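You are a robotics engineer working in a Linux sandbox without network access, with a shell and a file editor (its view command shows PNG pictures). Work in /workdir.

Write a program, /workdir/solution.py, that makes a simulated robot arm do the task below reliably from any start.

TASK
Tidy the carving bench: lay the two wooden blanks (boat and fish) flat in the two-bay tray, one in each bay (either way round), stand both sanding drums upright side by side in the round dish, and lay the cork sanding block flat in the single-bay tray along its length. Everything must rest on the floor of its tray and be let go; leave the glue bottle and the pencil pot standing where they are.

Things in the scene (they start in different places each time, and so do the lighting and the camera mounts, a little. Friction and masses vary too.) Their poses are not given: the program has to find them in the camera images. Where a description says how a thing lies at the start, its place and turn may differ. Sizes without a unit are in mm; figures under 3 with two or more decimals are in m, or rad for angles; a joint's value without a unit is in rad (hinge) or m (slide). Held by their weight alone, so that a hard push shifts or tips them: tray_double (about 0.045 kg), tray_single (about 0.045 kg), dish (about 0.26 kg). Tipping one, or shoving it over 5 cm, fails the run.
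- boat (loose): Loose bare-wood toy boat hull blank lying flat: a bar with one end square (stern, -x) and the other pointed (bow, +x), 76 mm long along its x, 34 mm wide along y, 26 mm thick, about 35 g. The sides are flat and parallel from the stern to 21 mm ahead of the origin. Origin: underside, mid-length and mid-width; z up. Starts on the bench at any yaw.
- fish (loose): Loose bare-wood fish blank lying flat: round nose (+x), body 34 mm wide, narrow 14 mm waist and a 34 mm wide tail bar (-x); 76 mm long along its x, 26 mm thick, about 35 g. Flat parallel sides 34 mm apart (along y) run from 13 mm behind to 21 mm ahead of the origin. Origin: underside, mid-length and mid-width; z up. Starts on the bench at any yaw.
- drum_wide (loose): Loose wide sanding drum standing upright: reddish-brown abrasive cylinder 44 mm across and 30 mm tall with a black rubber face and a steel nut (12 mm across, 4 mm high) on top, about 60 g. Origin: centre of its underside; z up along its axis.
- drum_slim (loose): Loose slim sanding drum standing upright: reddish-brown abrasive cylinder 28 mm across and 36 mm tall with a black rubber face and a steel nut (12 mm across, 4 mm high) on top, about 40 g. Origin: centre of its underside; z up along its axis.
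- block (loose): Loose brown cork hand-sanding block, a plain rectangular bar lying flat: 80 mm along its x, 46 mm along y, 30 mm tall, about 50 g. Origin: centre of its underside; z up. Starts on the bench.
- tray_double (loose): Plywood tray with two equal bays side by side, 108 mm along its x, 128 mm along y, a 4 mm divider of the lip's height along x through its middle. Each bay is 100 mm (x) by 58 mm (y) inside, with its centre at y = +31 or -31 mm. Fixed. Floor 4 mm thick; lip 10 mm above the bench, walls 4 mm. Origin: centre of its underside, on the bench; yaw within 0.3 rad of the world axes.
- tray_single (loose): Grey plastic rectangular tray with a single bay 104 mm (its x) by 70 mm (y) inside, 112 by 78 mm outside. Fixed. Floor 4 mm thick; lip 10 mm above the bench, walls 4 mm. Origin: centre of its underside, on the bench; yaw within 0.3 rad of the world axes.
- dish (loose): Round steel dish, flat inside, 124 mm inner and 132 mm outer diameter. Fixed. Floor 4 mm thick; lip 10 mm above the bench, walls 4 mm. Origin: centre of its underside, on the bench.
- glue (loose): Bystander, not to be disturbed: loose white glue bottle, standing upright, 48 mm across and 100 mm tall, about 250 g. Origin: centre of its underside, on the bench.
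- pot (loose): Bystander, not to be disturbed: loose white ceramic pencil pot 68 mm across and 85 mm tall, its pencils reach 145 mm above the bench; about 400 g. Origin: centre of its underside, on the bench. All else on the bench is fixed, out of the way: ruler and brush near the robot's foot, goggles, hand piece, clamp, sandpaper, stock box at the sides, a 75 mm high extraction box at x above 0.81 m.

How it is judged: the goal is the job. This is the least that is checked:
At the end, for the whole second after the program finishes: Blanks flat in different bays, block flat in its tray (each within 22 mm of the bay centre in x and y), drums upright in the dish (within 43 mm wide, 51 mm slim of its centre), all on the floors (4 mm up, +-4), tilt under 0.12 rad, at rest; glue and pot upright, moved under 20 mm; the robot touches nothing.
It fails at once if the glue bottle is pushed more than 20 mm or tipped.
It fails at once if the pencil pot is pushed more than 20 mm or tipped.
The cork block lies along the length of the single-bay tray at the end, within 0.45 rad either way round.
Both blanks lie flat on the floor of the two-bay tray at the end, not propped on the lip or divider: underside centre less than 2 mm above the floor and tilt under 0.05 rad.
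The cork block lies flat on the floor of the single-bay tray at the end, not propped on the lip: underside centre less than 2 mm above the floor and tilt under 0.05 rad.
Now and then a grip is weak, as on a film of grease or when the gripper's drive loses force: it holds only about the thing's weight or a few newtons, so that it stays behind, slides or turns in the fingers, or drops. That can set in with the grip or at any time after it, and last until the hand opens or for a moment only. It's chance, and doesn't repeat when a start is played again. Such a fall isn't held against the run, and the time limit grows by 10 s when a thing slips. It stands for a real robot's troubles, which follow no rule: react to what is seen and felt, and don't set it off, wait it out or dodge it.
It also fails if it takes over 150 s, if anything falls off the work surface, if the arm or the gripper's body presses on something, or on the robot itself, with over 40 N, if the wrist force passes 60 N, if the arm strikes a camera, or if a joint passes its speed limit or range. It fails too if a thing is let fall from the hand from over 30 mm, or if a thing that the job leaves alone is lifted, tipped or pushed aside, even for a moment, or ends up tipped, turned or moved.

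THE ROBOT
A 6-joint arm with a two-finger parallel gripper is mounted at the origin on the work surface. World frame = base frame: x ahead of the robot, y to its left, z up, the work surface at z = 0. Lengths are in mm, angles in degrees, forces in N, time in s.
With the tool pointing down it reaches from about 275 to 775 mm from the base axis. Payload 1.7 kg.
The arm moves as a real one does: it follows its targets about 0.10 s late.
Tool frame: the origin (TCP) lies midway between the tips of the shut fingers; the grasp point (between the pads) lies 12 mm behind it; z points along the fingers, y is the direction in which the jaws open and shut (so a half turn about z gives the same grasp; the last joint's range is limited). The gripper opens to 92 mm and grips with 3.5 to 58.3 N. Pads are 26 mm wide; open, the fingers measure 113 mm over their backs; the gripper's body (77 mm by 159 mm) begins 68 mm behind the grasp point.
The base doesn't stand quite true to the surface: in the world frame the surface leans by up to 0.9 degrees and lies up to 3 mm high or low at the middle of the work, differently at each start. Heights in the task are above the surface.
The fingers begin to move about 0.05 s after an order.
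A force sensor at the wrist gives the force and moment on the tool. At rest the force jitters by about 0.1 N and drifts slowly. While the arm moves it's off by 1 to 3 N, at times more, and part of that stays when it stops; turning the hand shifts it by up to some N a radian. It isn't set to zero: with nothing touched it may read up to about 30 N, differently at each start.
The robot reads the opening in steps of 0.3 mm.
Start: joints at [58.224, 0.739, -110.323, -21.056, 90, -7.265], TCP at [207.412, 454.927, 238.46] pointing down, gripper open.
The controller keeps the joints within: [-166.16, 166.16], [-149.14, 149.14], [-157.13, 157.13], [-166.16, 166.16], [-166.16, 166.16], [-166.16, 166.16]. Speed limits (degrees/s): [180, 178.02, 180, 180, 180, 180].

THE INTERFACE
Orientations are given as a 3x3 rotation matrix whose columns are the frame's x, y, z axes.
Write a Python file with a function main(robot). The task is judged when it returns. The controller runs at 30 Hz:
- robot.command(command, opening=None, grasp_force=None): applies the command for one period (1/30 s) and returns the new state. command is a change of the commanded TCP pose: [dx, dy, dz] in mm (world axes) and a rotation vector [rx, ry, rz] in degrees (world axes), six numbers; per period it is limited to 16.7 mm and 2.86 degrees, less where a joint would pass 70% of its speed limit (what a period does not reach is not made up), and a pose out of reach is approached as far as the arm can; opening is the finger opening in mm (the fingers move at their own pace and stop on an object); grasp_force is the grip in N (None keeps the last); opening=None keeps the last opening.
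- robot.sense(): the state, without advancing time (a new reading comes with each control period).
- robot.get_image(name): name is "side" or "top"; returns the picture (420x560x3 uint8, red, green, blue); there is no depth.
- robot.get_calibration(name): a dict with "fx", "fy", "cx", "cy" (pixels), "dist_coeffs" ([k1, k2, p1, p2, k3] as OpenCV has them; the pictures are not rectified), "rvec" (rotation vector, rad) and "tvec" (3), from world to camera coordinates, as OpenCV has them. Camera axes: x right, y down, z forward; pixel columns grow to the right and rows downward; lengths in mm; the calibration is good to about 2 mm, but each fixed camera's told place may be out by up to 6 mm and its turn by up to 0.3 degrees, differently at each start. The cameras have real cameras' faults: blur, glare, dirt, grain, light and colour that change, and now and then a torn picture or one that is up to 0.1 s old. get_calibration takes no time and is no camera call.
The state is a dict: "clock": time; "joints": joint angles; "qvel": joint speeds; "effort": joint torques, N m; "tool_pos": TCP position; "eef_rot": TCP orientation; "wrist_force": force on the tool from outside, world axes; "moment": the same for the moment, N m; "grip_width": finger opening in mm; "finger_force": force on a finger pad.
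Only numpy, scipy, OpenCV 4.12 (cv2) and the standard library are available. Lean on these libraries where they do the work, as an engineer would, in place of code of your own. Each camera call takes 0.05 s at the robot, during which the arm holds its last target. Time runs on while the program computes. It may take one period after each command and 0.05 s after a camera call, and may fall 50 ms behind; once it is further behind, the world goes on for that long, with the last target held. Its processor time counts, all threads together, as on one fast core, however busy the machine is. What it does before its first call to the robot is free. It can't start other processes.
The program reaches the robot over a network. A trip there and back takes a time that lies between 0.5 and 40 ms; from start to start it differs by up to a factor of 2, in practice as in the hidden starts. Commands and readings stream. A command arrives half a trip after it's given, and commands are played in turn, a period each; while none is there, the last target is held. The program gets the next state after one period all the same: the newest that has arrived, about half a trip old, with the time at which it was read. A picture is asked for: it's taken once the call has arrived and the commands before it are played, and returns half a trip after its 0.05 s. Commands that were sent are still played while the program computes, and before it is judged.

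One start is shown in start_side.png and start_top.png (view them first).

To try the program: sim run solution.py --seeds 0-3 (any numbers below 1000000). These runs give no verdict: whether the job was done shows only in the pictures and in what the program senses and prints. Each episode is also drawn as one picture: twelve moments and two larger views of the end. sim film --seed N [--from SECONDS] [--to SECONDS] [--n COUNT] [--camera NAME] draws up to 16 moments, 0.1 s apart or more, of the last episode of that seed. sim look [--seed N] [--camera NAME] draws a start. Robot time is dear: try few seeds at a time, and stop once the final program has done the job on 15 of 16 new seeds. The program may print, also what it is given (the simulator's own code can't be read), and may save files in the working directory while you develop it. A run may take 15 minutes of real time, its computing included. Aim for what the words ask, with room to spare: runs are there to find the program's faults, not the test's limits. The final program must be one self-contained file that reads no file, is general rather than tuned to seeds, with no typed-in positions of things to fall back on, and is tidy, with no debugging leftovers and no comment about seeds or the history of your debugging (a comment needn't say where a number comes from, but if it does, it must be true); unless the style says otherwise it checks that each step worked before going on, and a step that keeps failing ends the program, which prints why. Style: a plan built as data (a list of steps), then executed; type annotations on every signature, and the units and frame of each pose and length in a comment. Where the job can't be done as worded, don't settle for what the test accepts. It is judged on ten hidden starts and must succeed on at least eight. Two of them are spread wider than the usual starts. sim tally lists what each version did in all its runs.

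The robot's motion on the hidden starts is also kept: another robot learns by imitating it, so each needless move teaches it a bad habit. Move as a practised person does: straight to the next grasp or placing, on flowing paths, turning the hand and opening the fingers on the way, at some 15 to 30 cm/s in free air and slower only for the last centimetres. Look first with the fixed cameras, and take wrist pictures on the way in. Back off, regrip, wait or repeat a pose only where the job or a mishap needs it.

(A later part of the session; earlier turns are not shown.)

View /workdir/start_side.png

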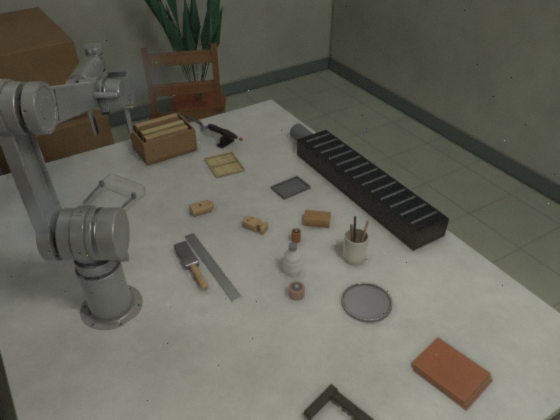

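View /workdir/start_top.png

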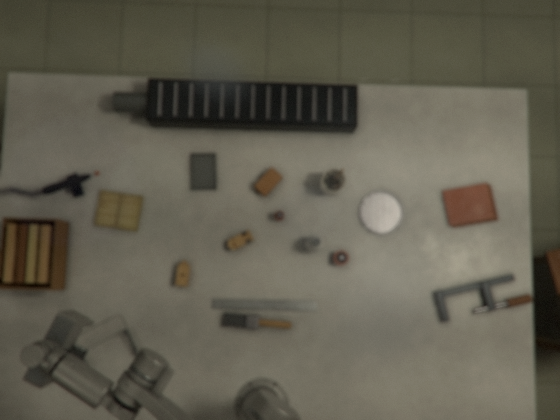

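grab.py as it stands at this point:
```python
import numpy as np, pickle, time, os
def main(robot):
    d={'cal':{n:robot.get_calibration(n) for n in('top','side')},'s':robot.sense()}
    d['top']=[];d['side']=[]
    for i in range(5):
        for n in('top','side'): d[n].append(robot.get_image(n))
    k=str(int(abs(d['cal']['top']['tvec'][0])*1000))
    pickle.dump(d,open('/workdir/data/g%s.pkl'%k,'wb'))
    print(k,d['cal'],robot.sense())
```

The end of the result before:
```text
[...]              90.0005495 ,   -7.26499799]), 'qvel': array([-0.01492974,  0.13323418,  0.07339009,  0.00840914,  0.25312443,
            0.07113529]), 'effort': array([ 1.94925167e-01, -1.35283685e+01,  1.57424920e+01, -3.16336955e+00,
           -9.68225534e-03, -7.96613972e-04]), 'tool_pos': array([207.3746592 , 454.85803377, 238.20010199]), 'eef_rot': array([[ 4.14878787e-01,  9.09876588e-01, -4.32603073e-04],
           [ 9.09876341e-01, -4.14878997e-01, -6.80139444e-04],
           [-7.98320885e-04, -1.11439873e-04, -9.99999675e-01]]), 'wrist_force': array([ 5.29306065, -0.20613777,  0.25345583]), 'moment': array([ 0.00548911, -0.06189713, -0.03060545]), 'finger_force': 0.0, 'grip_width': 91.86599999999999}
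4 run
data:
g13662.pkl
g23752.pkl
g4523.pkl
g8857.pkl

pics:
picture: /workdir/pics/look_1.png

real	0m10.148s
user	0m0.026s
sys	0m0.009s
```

```bash
cd /workdir; cat > view.py <<'E'
import pickle,glob,cv2,numpy as np,sys,os
fs=sorted(glob.glob('data/g*.pkl'),key=os.path.getmtime)[int(sys.argv[1]):int(sys.argv[2])]
rows=[]
for f in fs:
    d=pickle.load(open(f,'rb'))
    t=np.median(d['top'],0).astype('u1')[120:320,60:460]; s=np.median(d['side'],0).astype('u1')[135:335,140:440]
    rows.append(cv2.resize(np.hstack([t,s]),None,fx=2.5,fy=2.5,interpolation=cv2.INTER_CUBIC))
cv2.imwrite('v.png',np.vstack(rows)[...,::-1])
E
python3 view.py 0 4
```

View /workdir/v.png

View /workdir/pics/look_1.png

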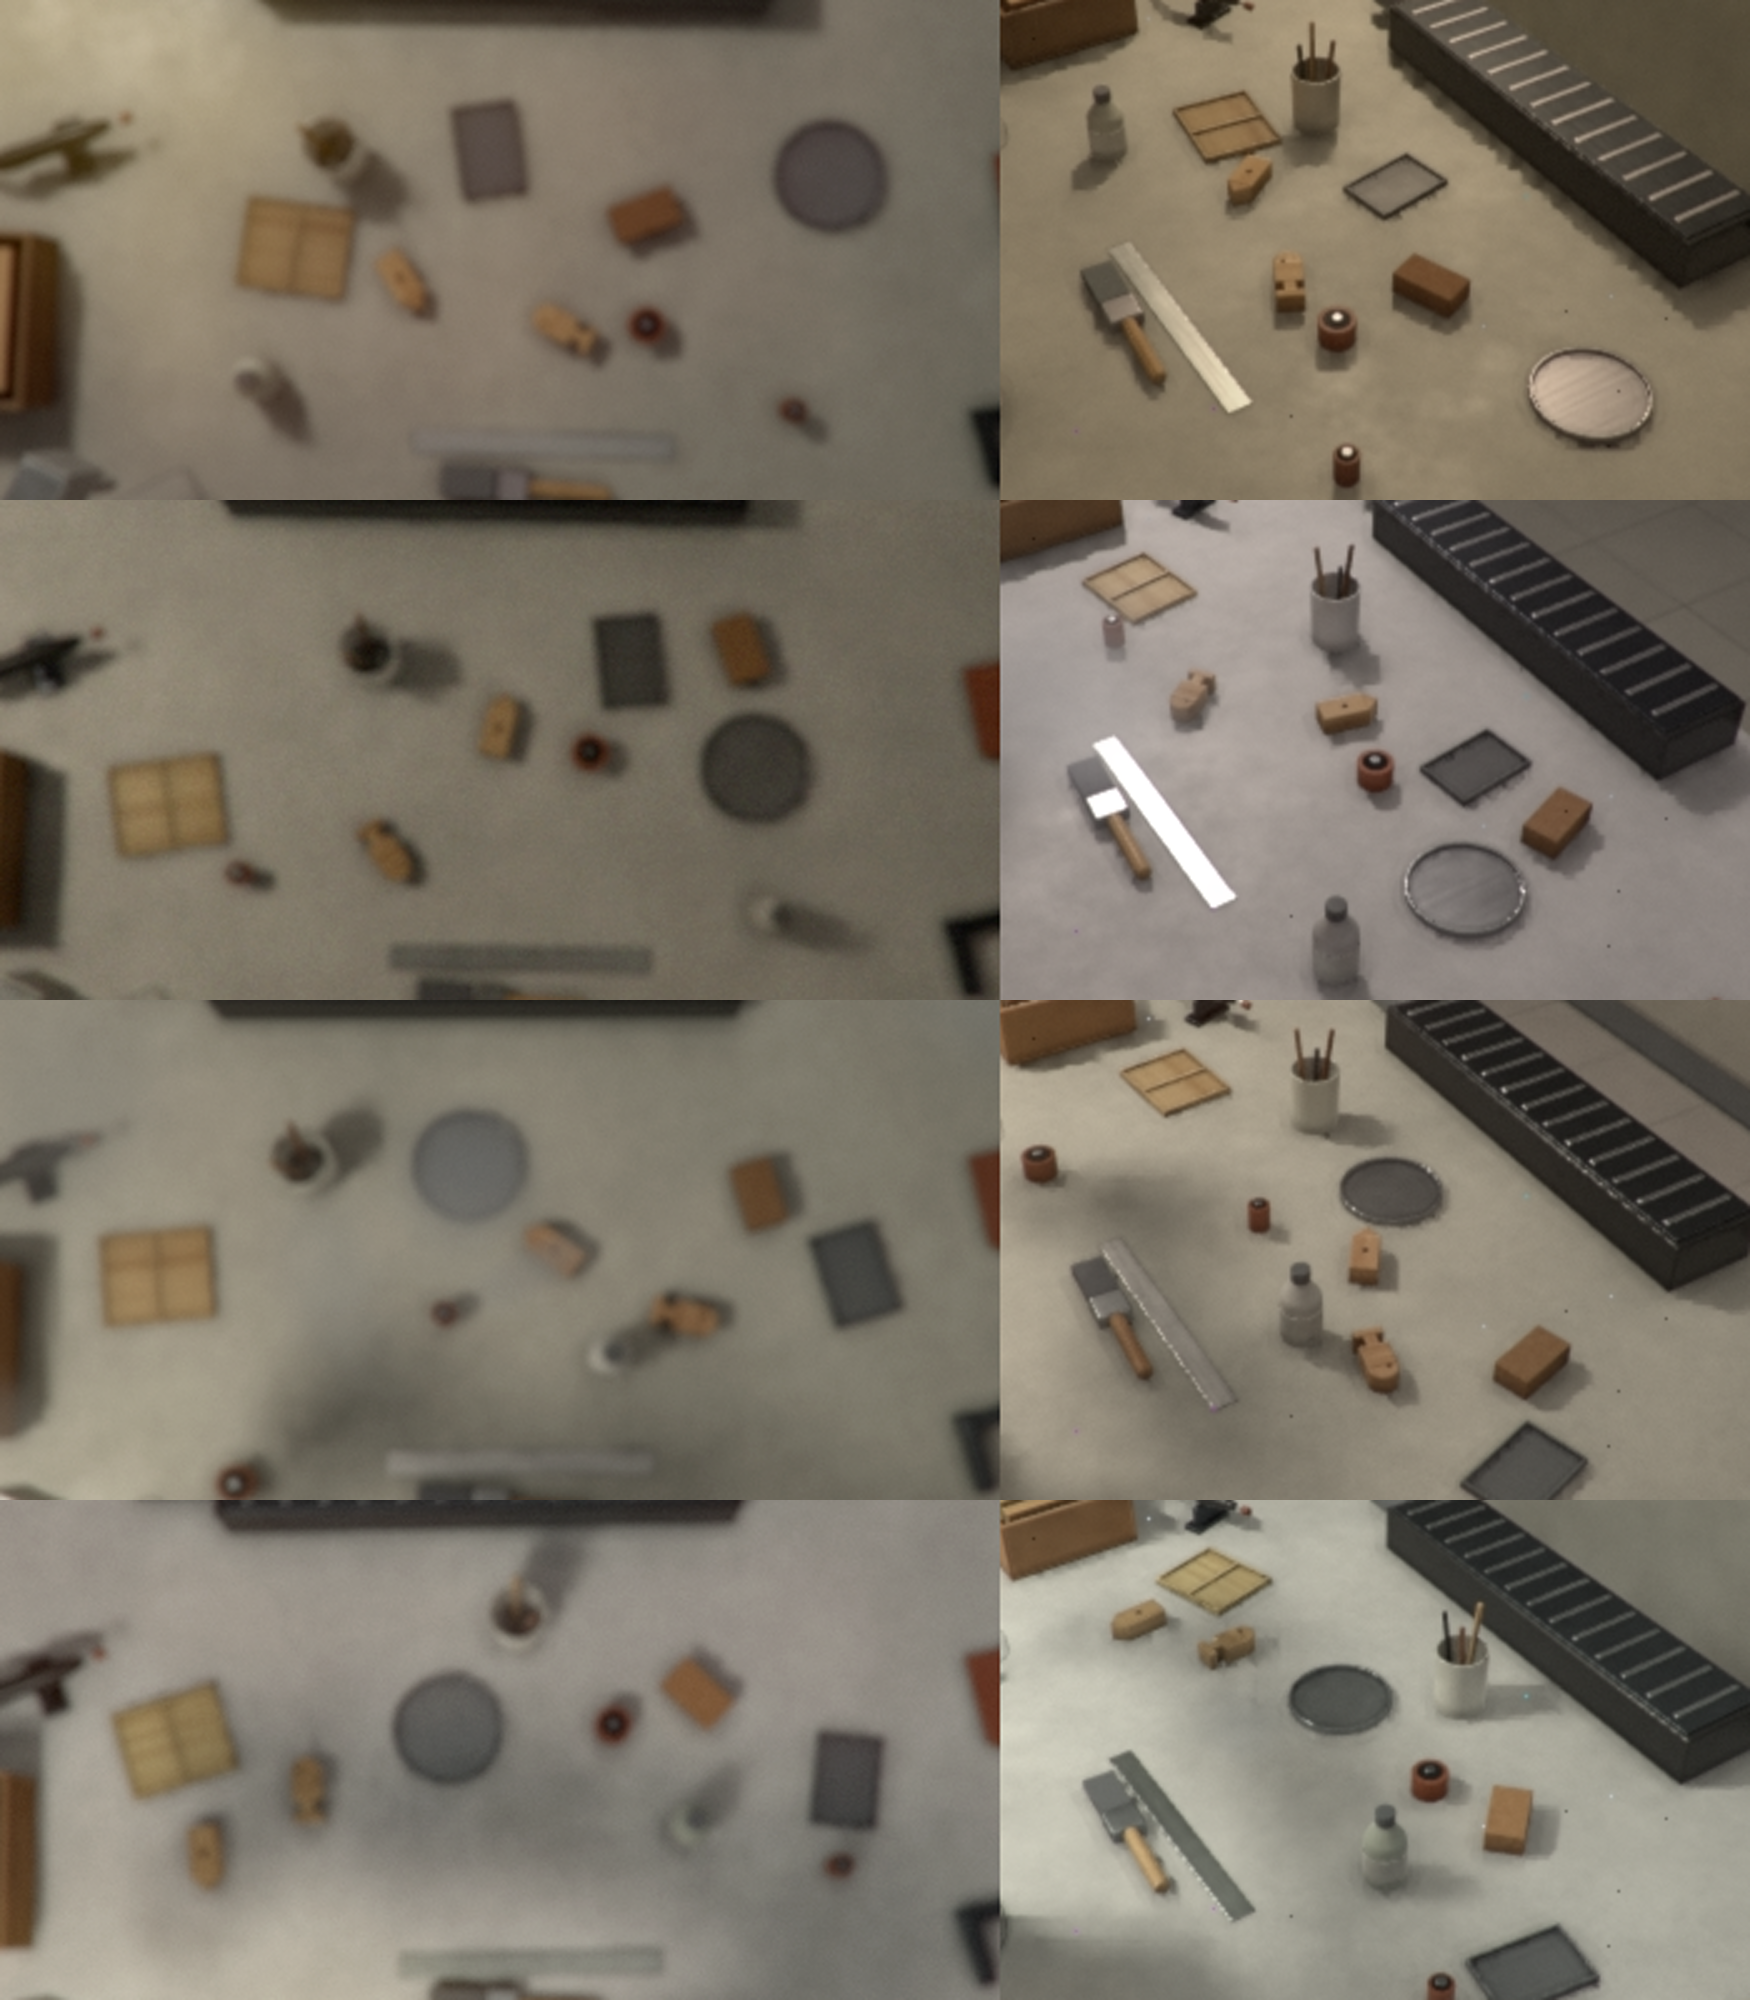

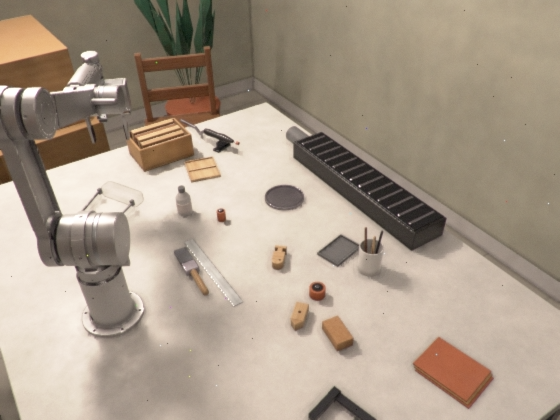

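```bash
cd /workdir; sed -i 's/range(5)/range(3)/; s/print(k,.*/print(k)/' grab.py; sim run grab.py --seeds 4-27 | grep -v peaks | grep -v printed | paste - - ; cat > view.py <<'E'
import pickle,glob,cv2,numpy as np,sys,os
fs=sorted(glob.glob('data/g*.pkl'),key=os.path.getmtime)[int(sys.argv[1]):int(sys.argv[2])]
def ortho(im,c,z=0,r=2.5):
    xs=np.arange(850,150,-r); ys=np.arange(600,-600,-r)
    X,Y=np.meshgrid(xs,ys,indexing='ij')
    p=cv2.projectPoints(np.stack([X,Y,X*0+z],-1).reshape(-1,3),c['rvec'],c['tvec'],np.array([[c['fx'],0,c['cx']],[0,c['fy'],c['cy']],[0,0,1]]),c['dist_coeffs'])[0].reshape(*X.shape,2).astype('f4')
    return cv2.remap(im,p,None,cv2.INTER_CUBIC)
rows=[]
for f in fs:
    d=pickle.load(open(f,'rb'))
    o=ortho(np.median(d['top'],0).astype('u1'),d['cal']['top'])
    o[20::40,::40]=(0,0,255)
    rows.append(o)
cv2.imwrite('v.png',np.vstack([np.hstack(rows[i:i+4]) for i in range(0,len(rows),4)])[...,::-1])
E
python3 view.py 0 28
```

View /workdir/v.png

```text
seed 4: ran (1.72 s)	    4431
seed 5: ran (1.8 s)	    6100
seed 6: ran (1.75 s)	    28137
seed 7: ran (1.78 s)	    9149
seed 8: ran (1.72 s)	    36478
seed 9: ran (1.78 s)	    3300
seed 10: ran (1.77 s)	    31704
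seed 11: ran (1.72 s)	    6681
seed 12: ran (1.76 s)	    15217
seed 13: ran (1.72 s)	    701
seed 14: ran (1.72 s)	    24961
seed 15: ran (1.75 s)	    760
seed 16: ran (1.75 s)	    9184
seed 17: ran (1.74 s)	    4515
seed 18: ran (1.74 s)	    5387
seed 19: ran (1.79 s)	    16981
seed 20: ran (1.76 s)	    28958
seed 21: ran (1.77 s)	    9369
seed 22: ran (1.77 s)	    7764
seed 23: ran (1.71 s)	    20758
seed 24: ran (1.8 s)	    4616
seed 25: ran (1.71 s)	    646
seed 26: ran (1.74 s)	    8312
seed 27: ran (1.71 s)	    11411
24 run
```

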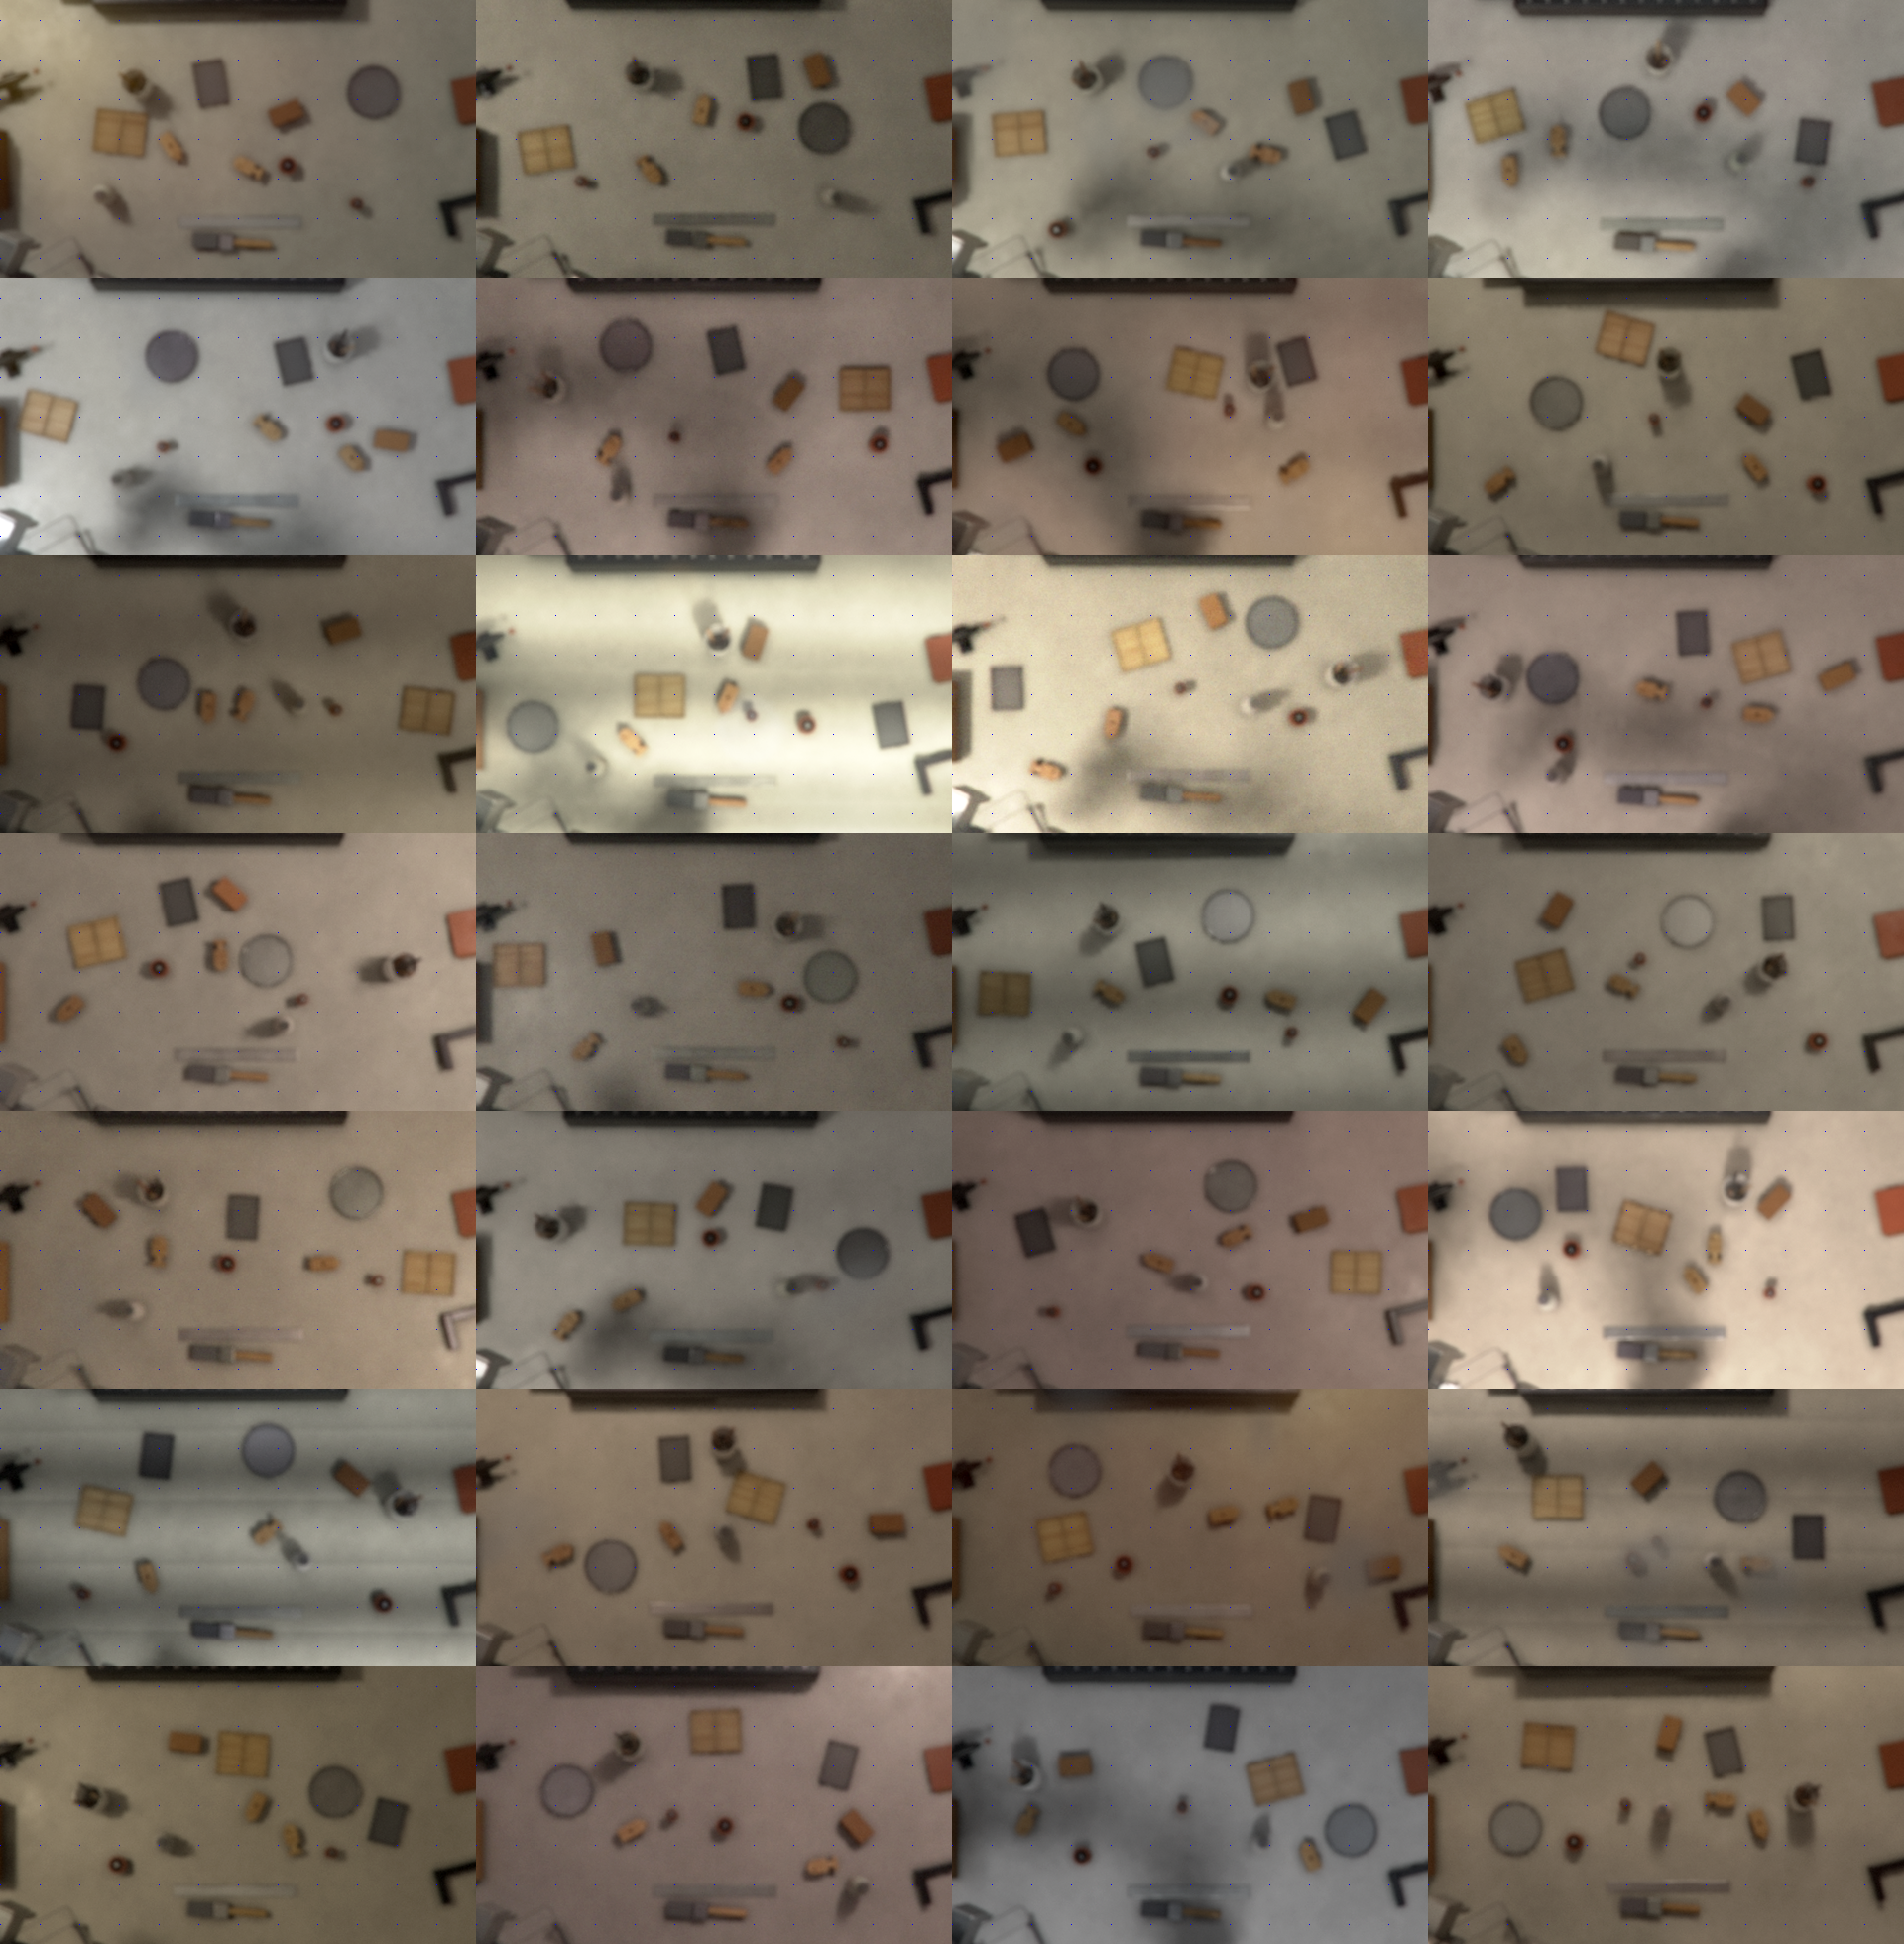

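```bash
cd /workdir; python3 - <<'E'
import pickle,glob,cv2,numpy as np,sys,os
fs=sorted(glob.glob('data/g*.pkl'),key=os.path.getmtime)
m={13662:0,8857:1,23752:2,4523:3}
for i,k in enumerate([4431,6100,28137,9149,36478,3300,31704,6681,15217,701,24961,760,9184,4515,5387,16981,28958,9369,7764,20758,4616,646,8312,11411]): m[k]=i+4
print([m[int(f[6:-4])] for f in fs])
for k,s in m.items(): os.rename('data/g%d.pkl'%k,'data/s%d.pkl'%s)
R=[]
for s in range(28):
    d=pickle.load(open('data/s%d.pkl'%s,'rb'))
    r=cv2.resize(np.median(d['side'],0).astype('u1')[130:400,140:460],None,fx=1.5,fy=1.5,interpolation=cv2.INTER_CUBIC)
    cv2.putText(r,str(s),(430,30),0,1,(255,255,0),2);R.append(r)
cv2.imwrite('v.png',np.vstack([np.hstack(R[i:i+4]) for i in range(0,16,4)])[...,::-1])
cv2.imwrite('v2.png',np.vstack([np.hstack(R[i:i+4]) for i in range(16,28,4)])[...,::-1])
for n in('top','side'):
    c=d['cal'][n];print(-cv2.Rodrigues(c['rvec'])[0].T@c['tvec'])
E
```

View /workdir/v.png

View /workdir/v2.png

```text
[3, 2, 0, 1, 5, 6, 4, 7, 8, 11, 9, 10, 12, 13, 14, 15, 16, 17, 19, 18, 20, 21, 23, 22, 24, 25, 26, 27]
[ 345.66603109   -2.51592201 1545.37740228]
[ -124.6146336  -1019.96487056  1014.44860768]
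```

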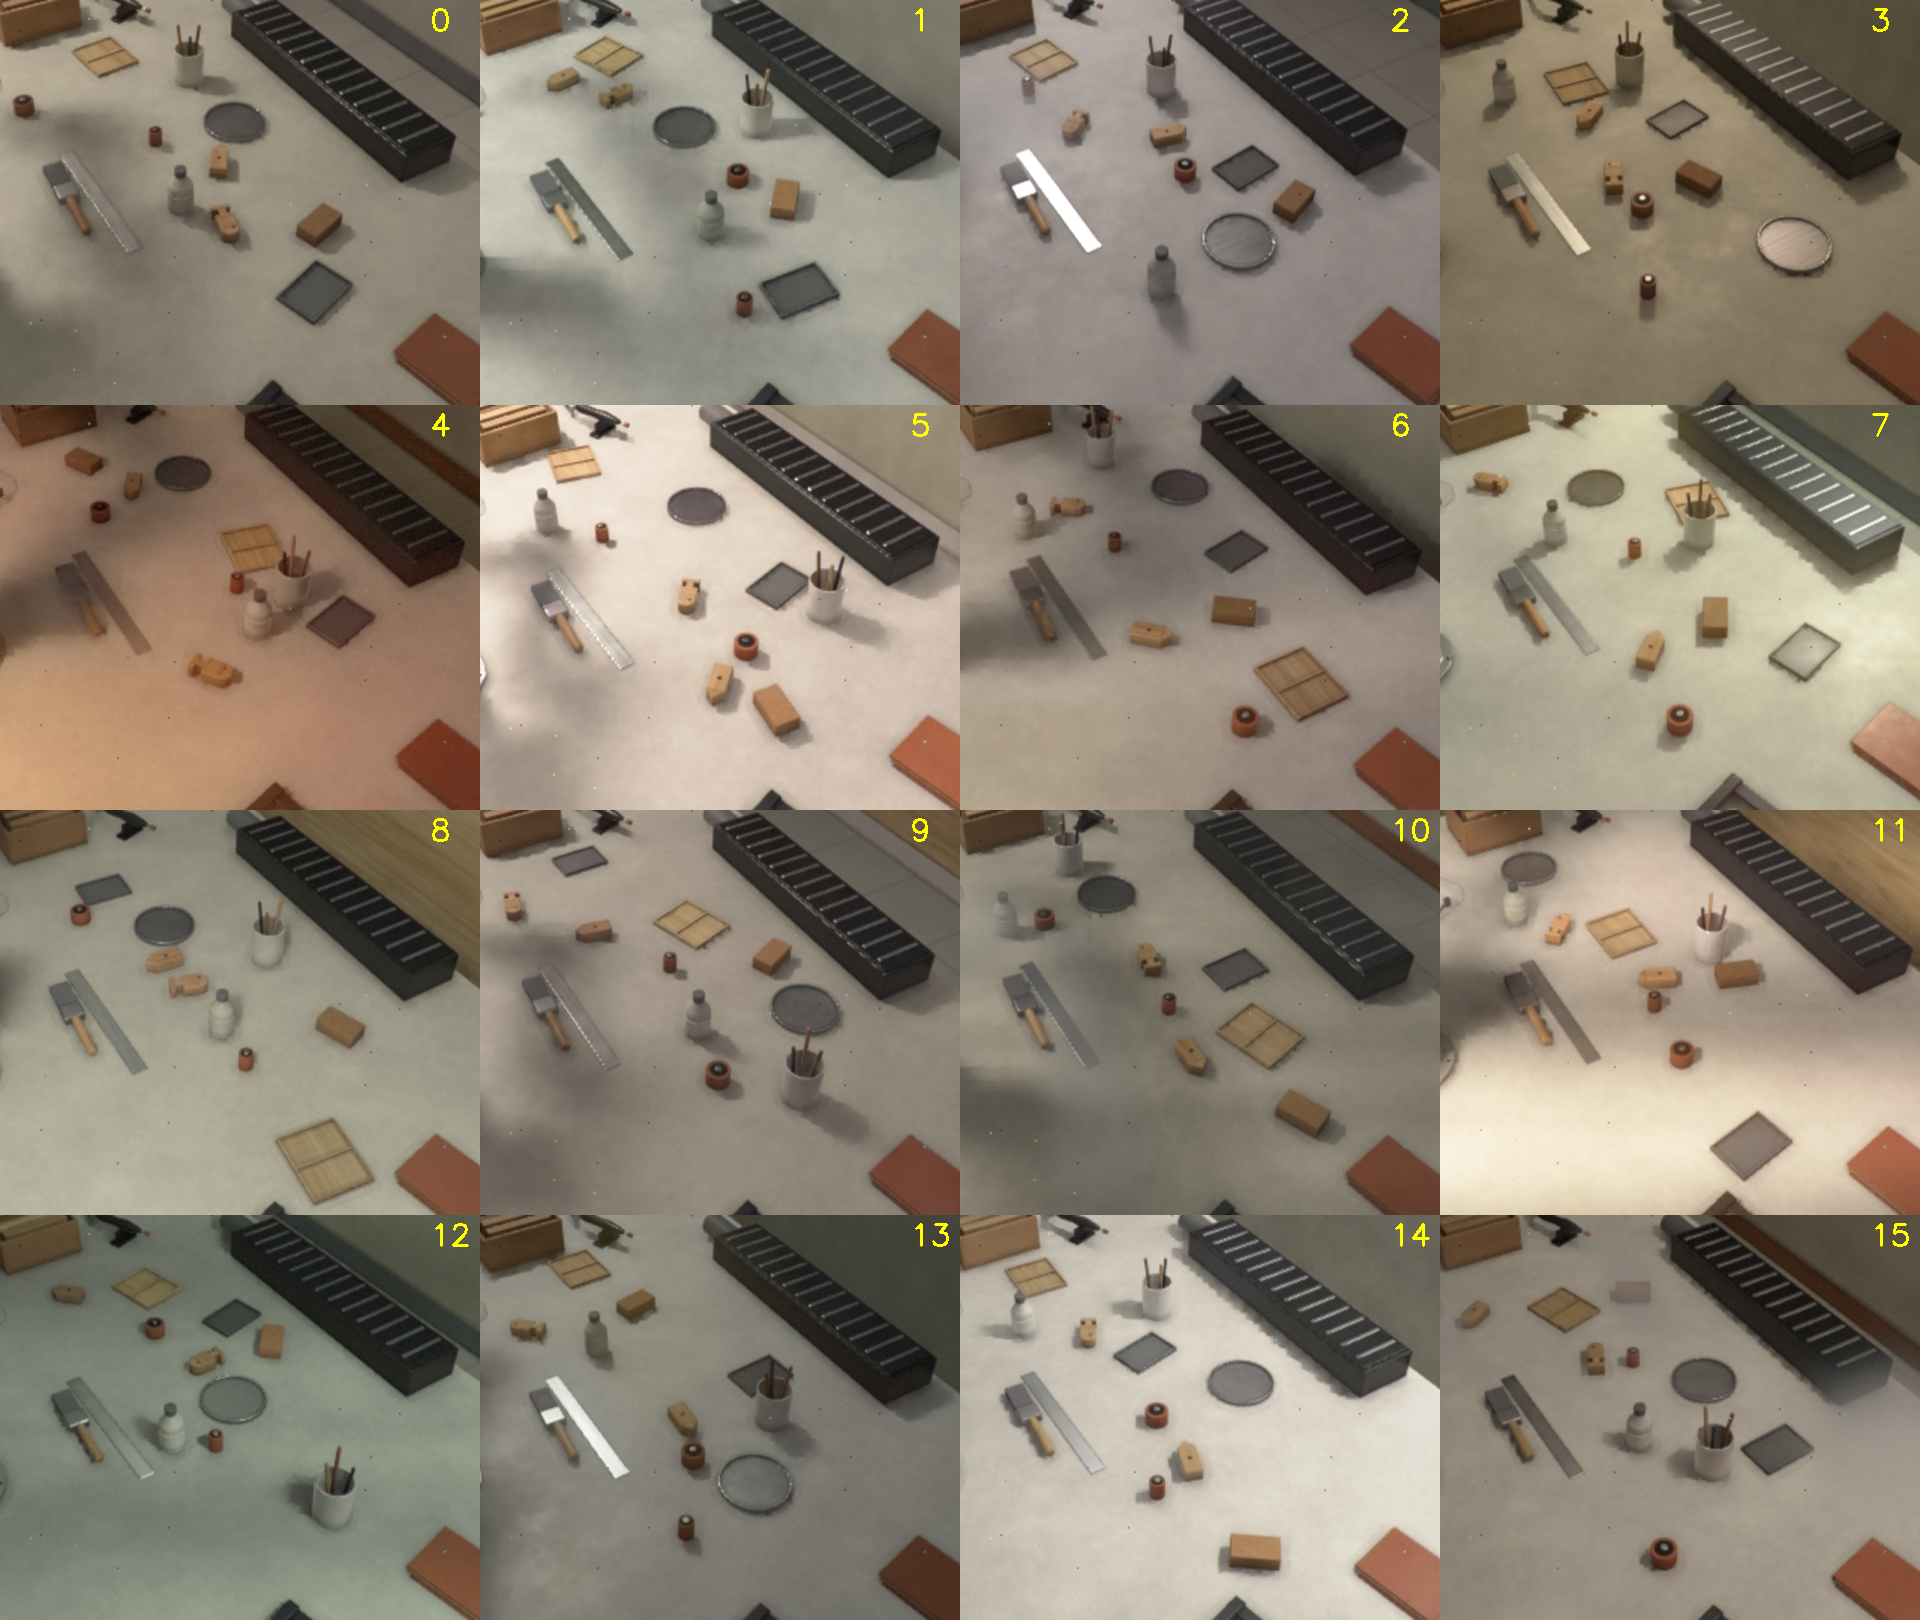

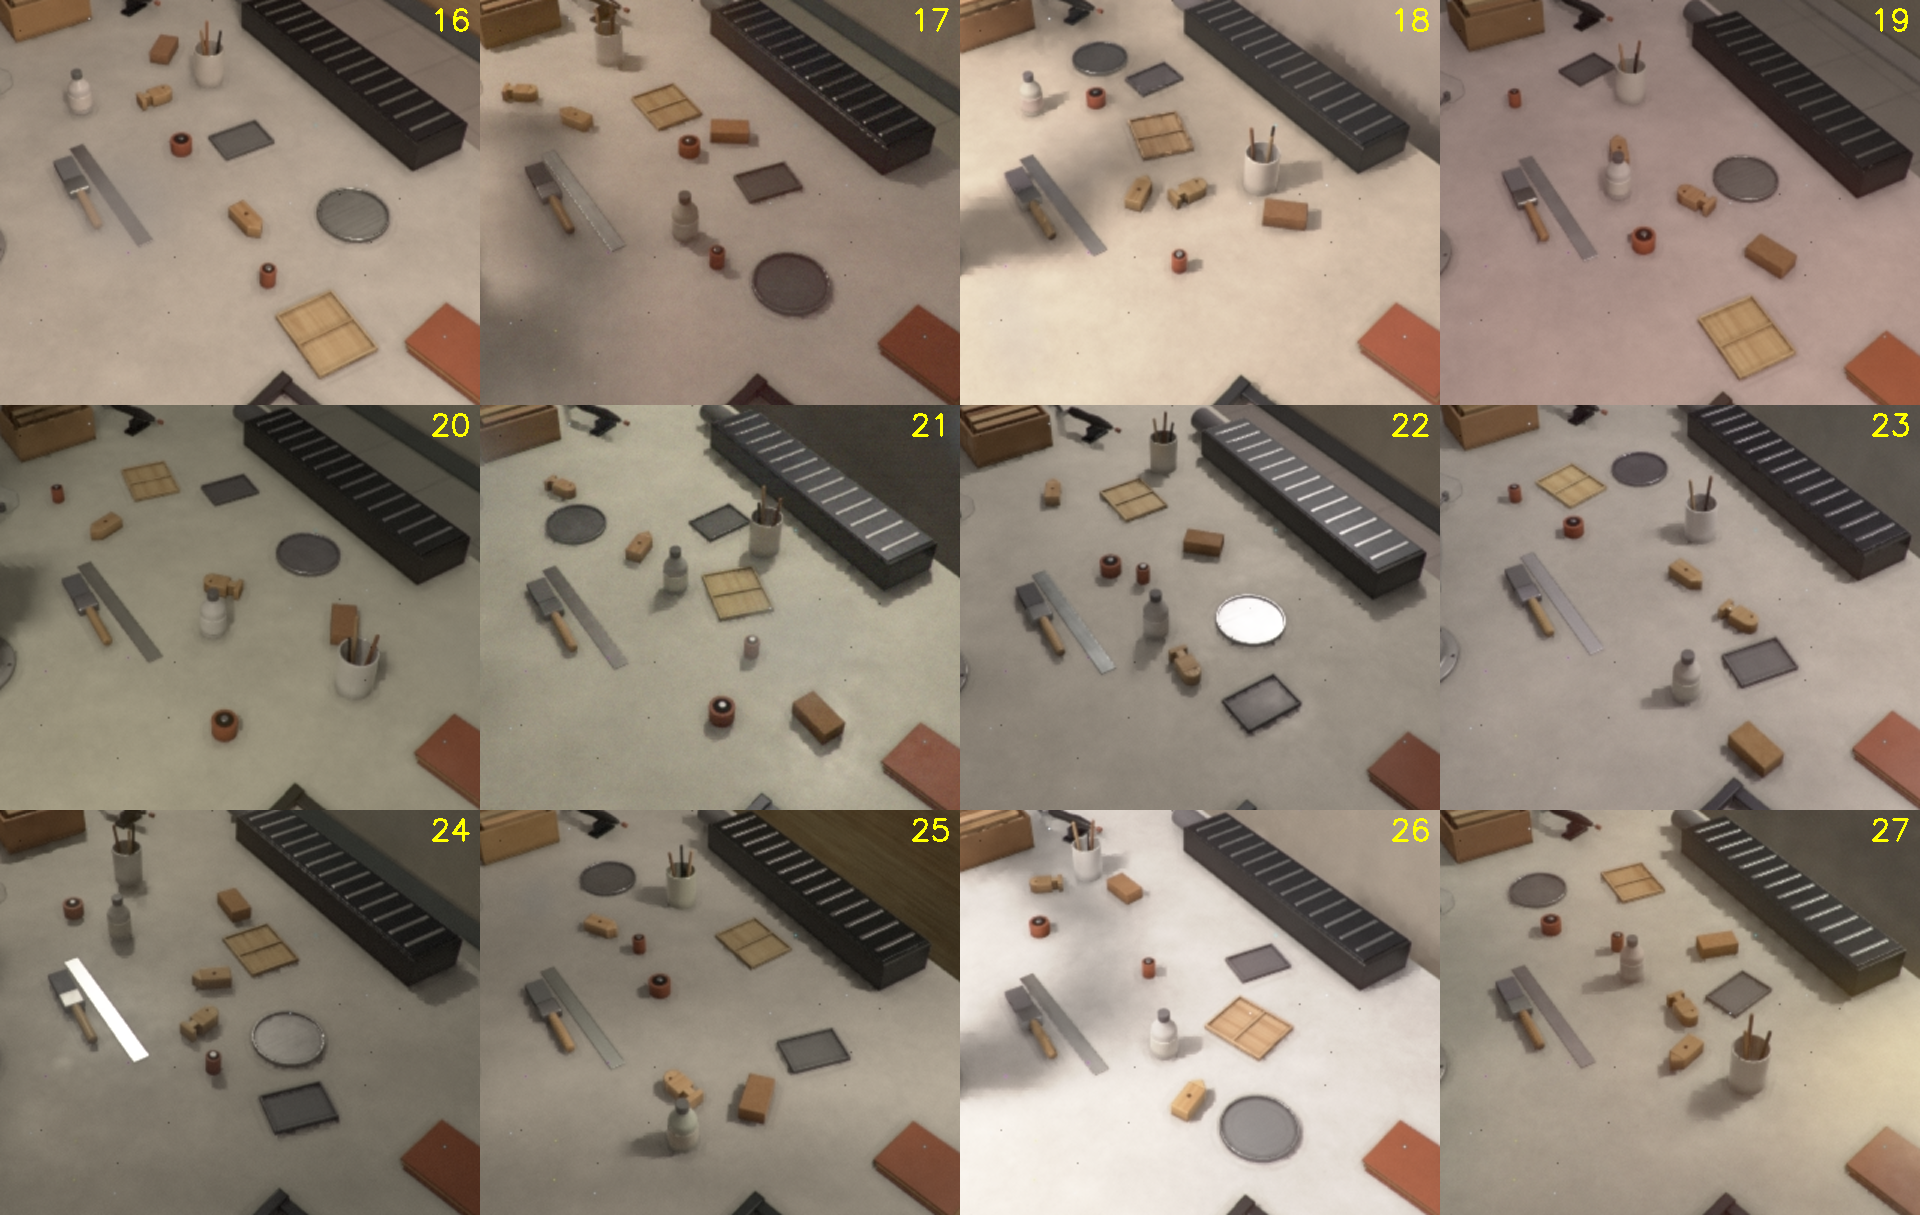

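```bash
cd /workdir; python3 - <<'E'
import pickle,cv2,numpy as np
L=[(4,212,670-405),(8,188,985-810),(19,1695-1440,198),(3,1613-1440,177),(5,720-480,683-405),(26,1190-960,1098-810),(5,746-480,646-405),(16,267,275),(26,1163-960,1035-810),(2,1161-960,272),(12,333,1490-1215),(18,1262-960,163),(16,326,333),(24,298,1108-810),(2,1240-960,240),(14,1255-960,1550-1215)]
R=[]
for s,x,y in L:
    d=pickle.load(open('data/s%d.pkl'%s,'rb'));im=np.median(d['side'],0).astype('u1')
    x=int(x/1.5+140);y=int(y/1.5+130);h=24 if len(R)<8 else 40
    R.append(cv2.resize(im[y-h:y+h,x-h:x+h],(440,440),interpolation=cv2.INTER_CUBIC))
cv2.imwrite('v.png',np.vstack([np.hstack(R[i:i+4]) for i in range(0,16,4)])[...,::-1])
for s in range(28):
    d=pickle.load(open('data/s%d.pkl'%s,'rb'))
    print(s,[np.round([np.std(d[n][i].astype(float)-d[n][i+1]) for i in range(2)],1) for n in('top','side')],d['cal']['top']['fx'])
E
```

View /workdir/v.png

```text
0 [array([3.1, 2. ]), array([2.2, 2.7])] 517.8833333333333
1 [array([2.1, 5.1]), array([4.9, 4.8])] 517.8833333333333
2 [array([6.6, 4.7]), array([1.8, 1.9])] 517.8833333333333
3 [array([2.3, 2.2]), array([1.9, 1.9])] 517.8833333333333
4 [array([3.4, 3.2]), array([3.2, 3.2])] 517.8833333333333
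5 [array([2., 2.]), array([1.9, 1.8])] 517.8833333333333
6 [array([3.6, 5.9]), array([9.6, 3.4])] 517.8833333333333
7 [array([2.4, 2.1]), array([4.7, 4.3])] 517.8833333333333
8 [array([3.2, 4.1]), array([1.7, 1.7])] 517.8833333333333
9 [array([4.7, 5.2]), array([1.9, 2.3])] 517.8833333333333
10 [array([8.5, 8.5]), array([10.8, 10.6])] 517.8833333333333
11 [array([ 9.9, 10.9]), array([9.8, 9.7])] 517.8833333333333
12 [array([2.4, 2.9]), array([13.8,  4.2])] 517.8833333333333
13 [array([3.5, 3.9]), array([3.1, 1.9])] 517.8833333333333
14 [array([5.8, 6.1]), array([3.4, 3. ])] 517.8833333333333
15 [array([3.6, 2. ]), array([3.4, 2. ])] 517.8833333333333
16 [array([7.4, 2.9]), array([2. , 1.8])] 517.8833333333333
17 [array([2.6, 7.4]), array([4.1, 3.1])] 517.8833333333333
18 [array([1.8, 1.8]), array([1.6, 1.6])] 517.8833333333333
19 [array([2. , 2.5]), array([1.7, 1.8])] 517.8833333333333
20 [array([31.6,  9. ]), array([1.8, 1.8])] 517.8833333333333
21 [array([2.4, 4.9]), array([3.6, 3.8])] 517.8833333333333
22 [array([22.3,  6.4]), array([2.4, 2.4])] 517.8833333333333
23 [array([4.2, 2.1]), array([2.2, 2. ])] 517.8833333333333
24 [array([4.5, 2.4]), array([6.1, 5.9])] 517.8833333333333
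25 [array([2.9, 2.7]), array([4.4, 4.3])] 517.8833333333333
26 [array([2., 2.]), array([2.5, 1.6])] 517.8833333333333
27 [array([4.6, 4.5]), array([3. , 3.1])] 517.8833333333333
```

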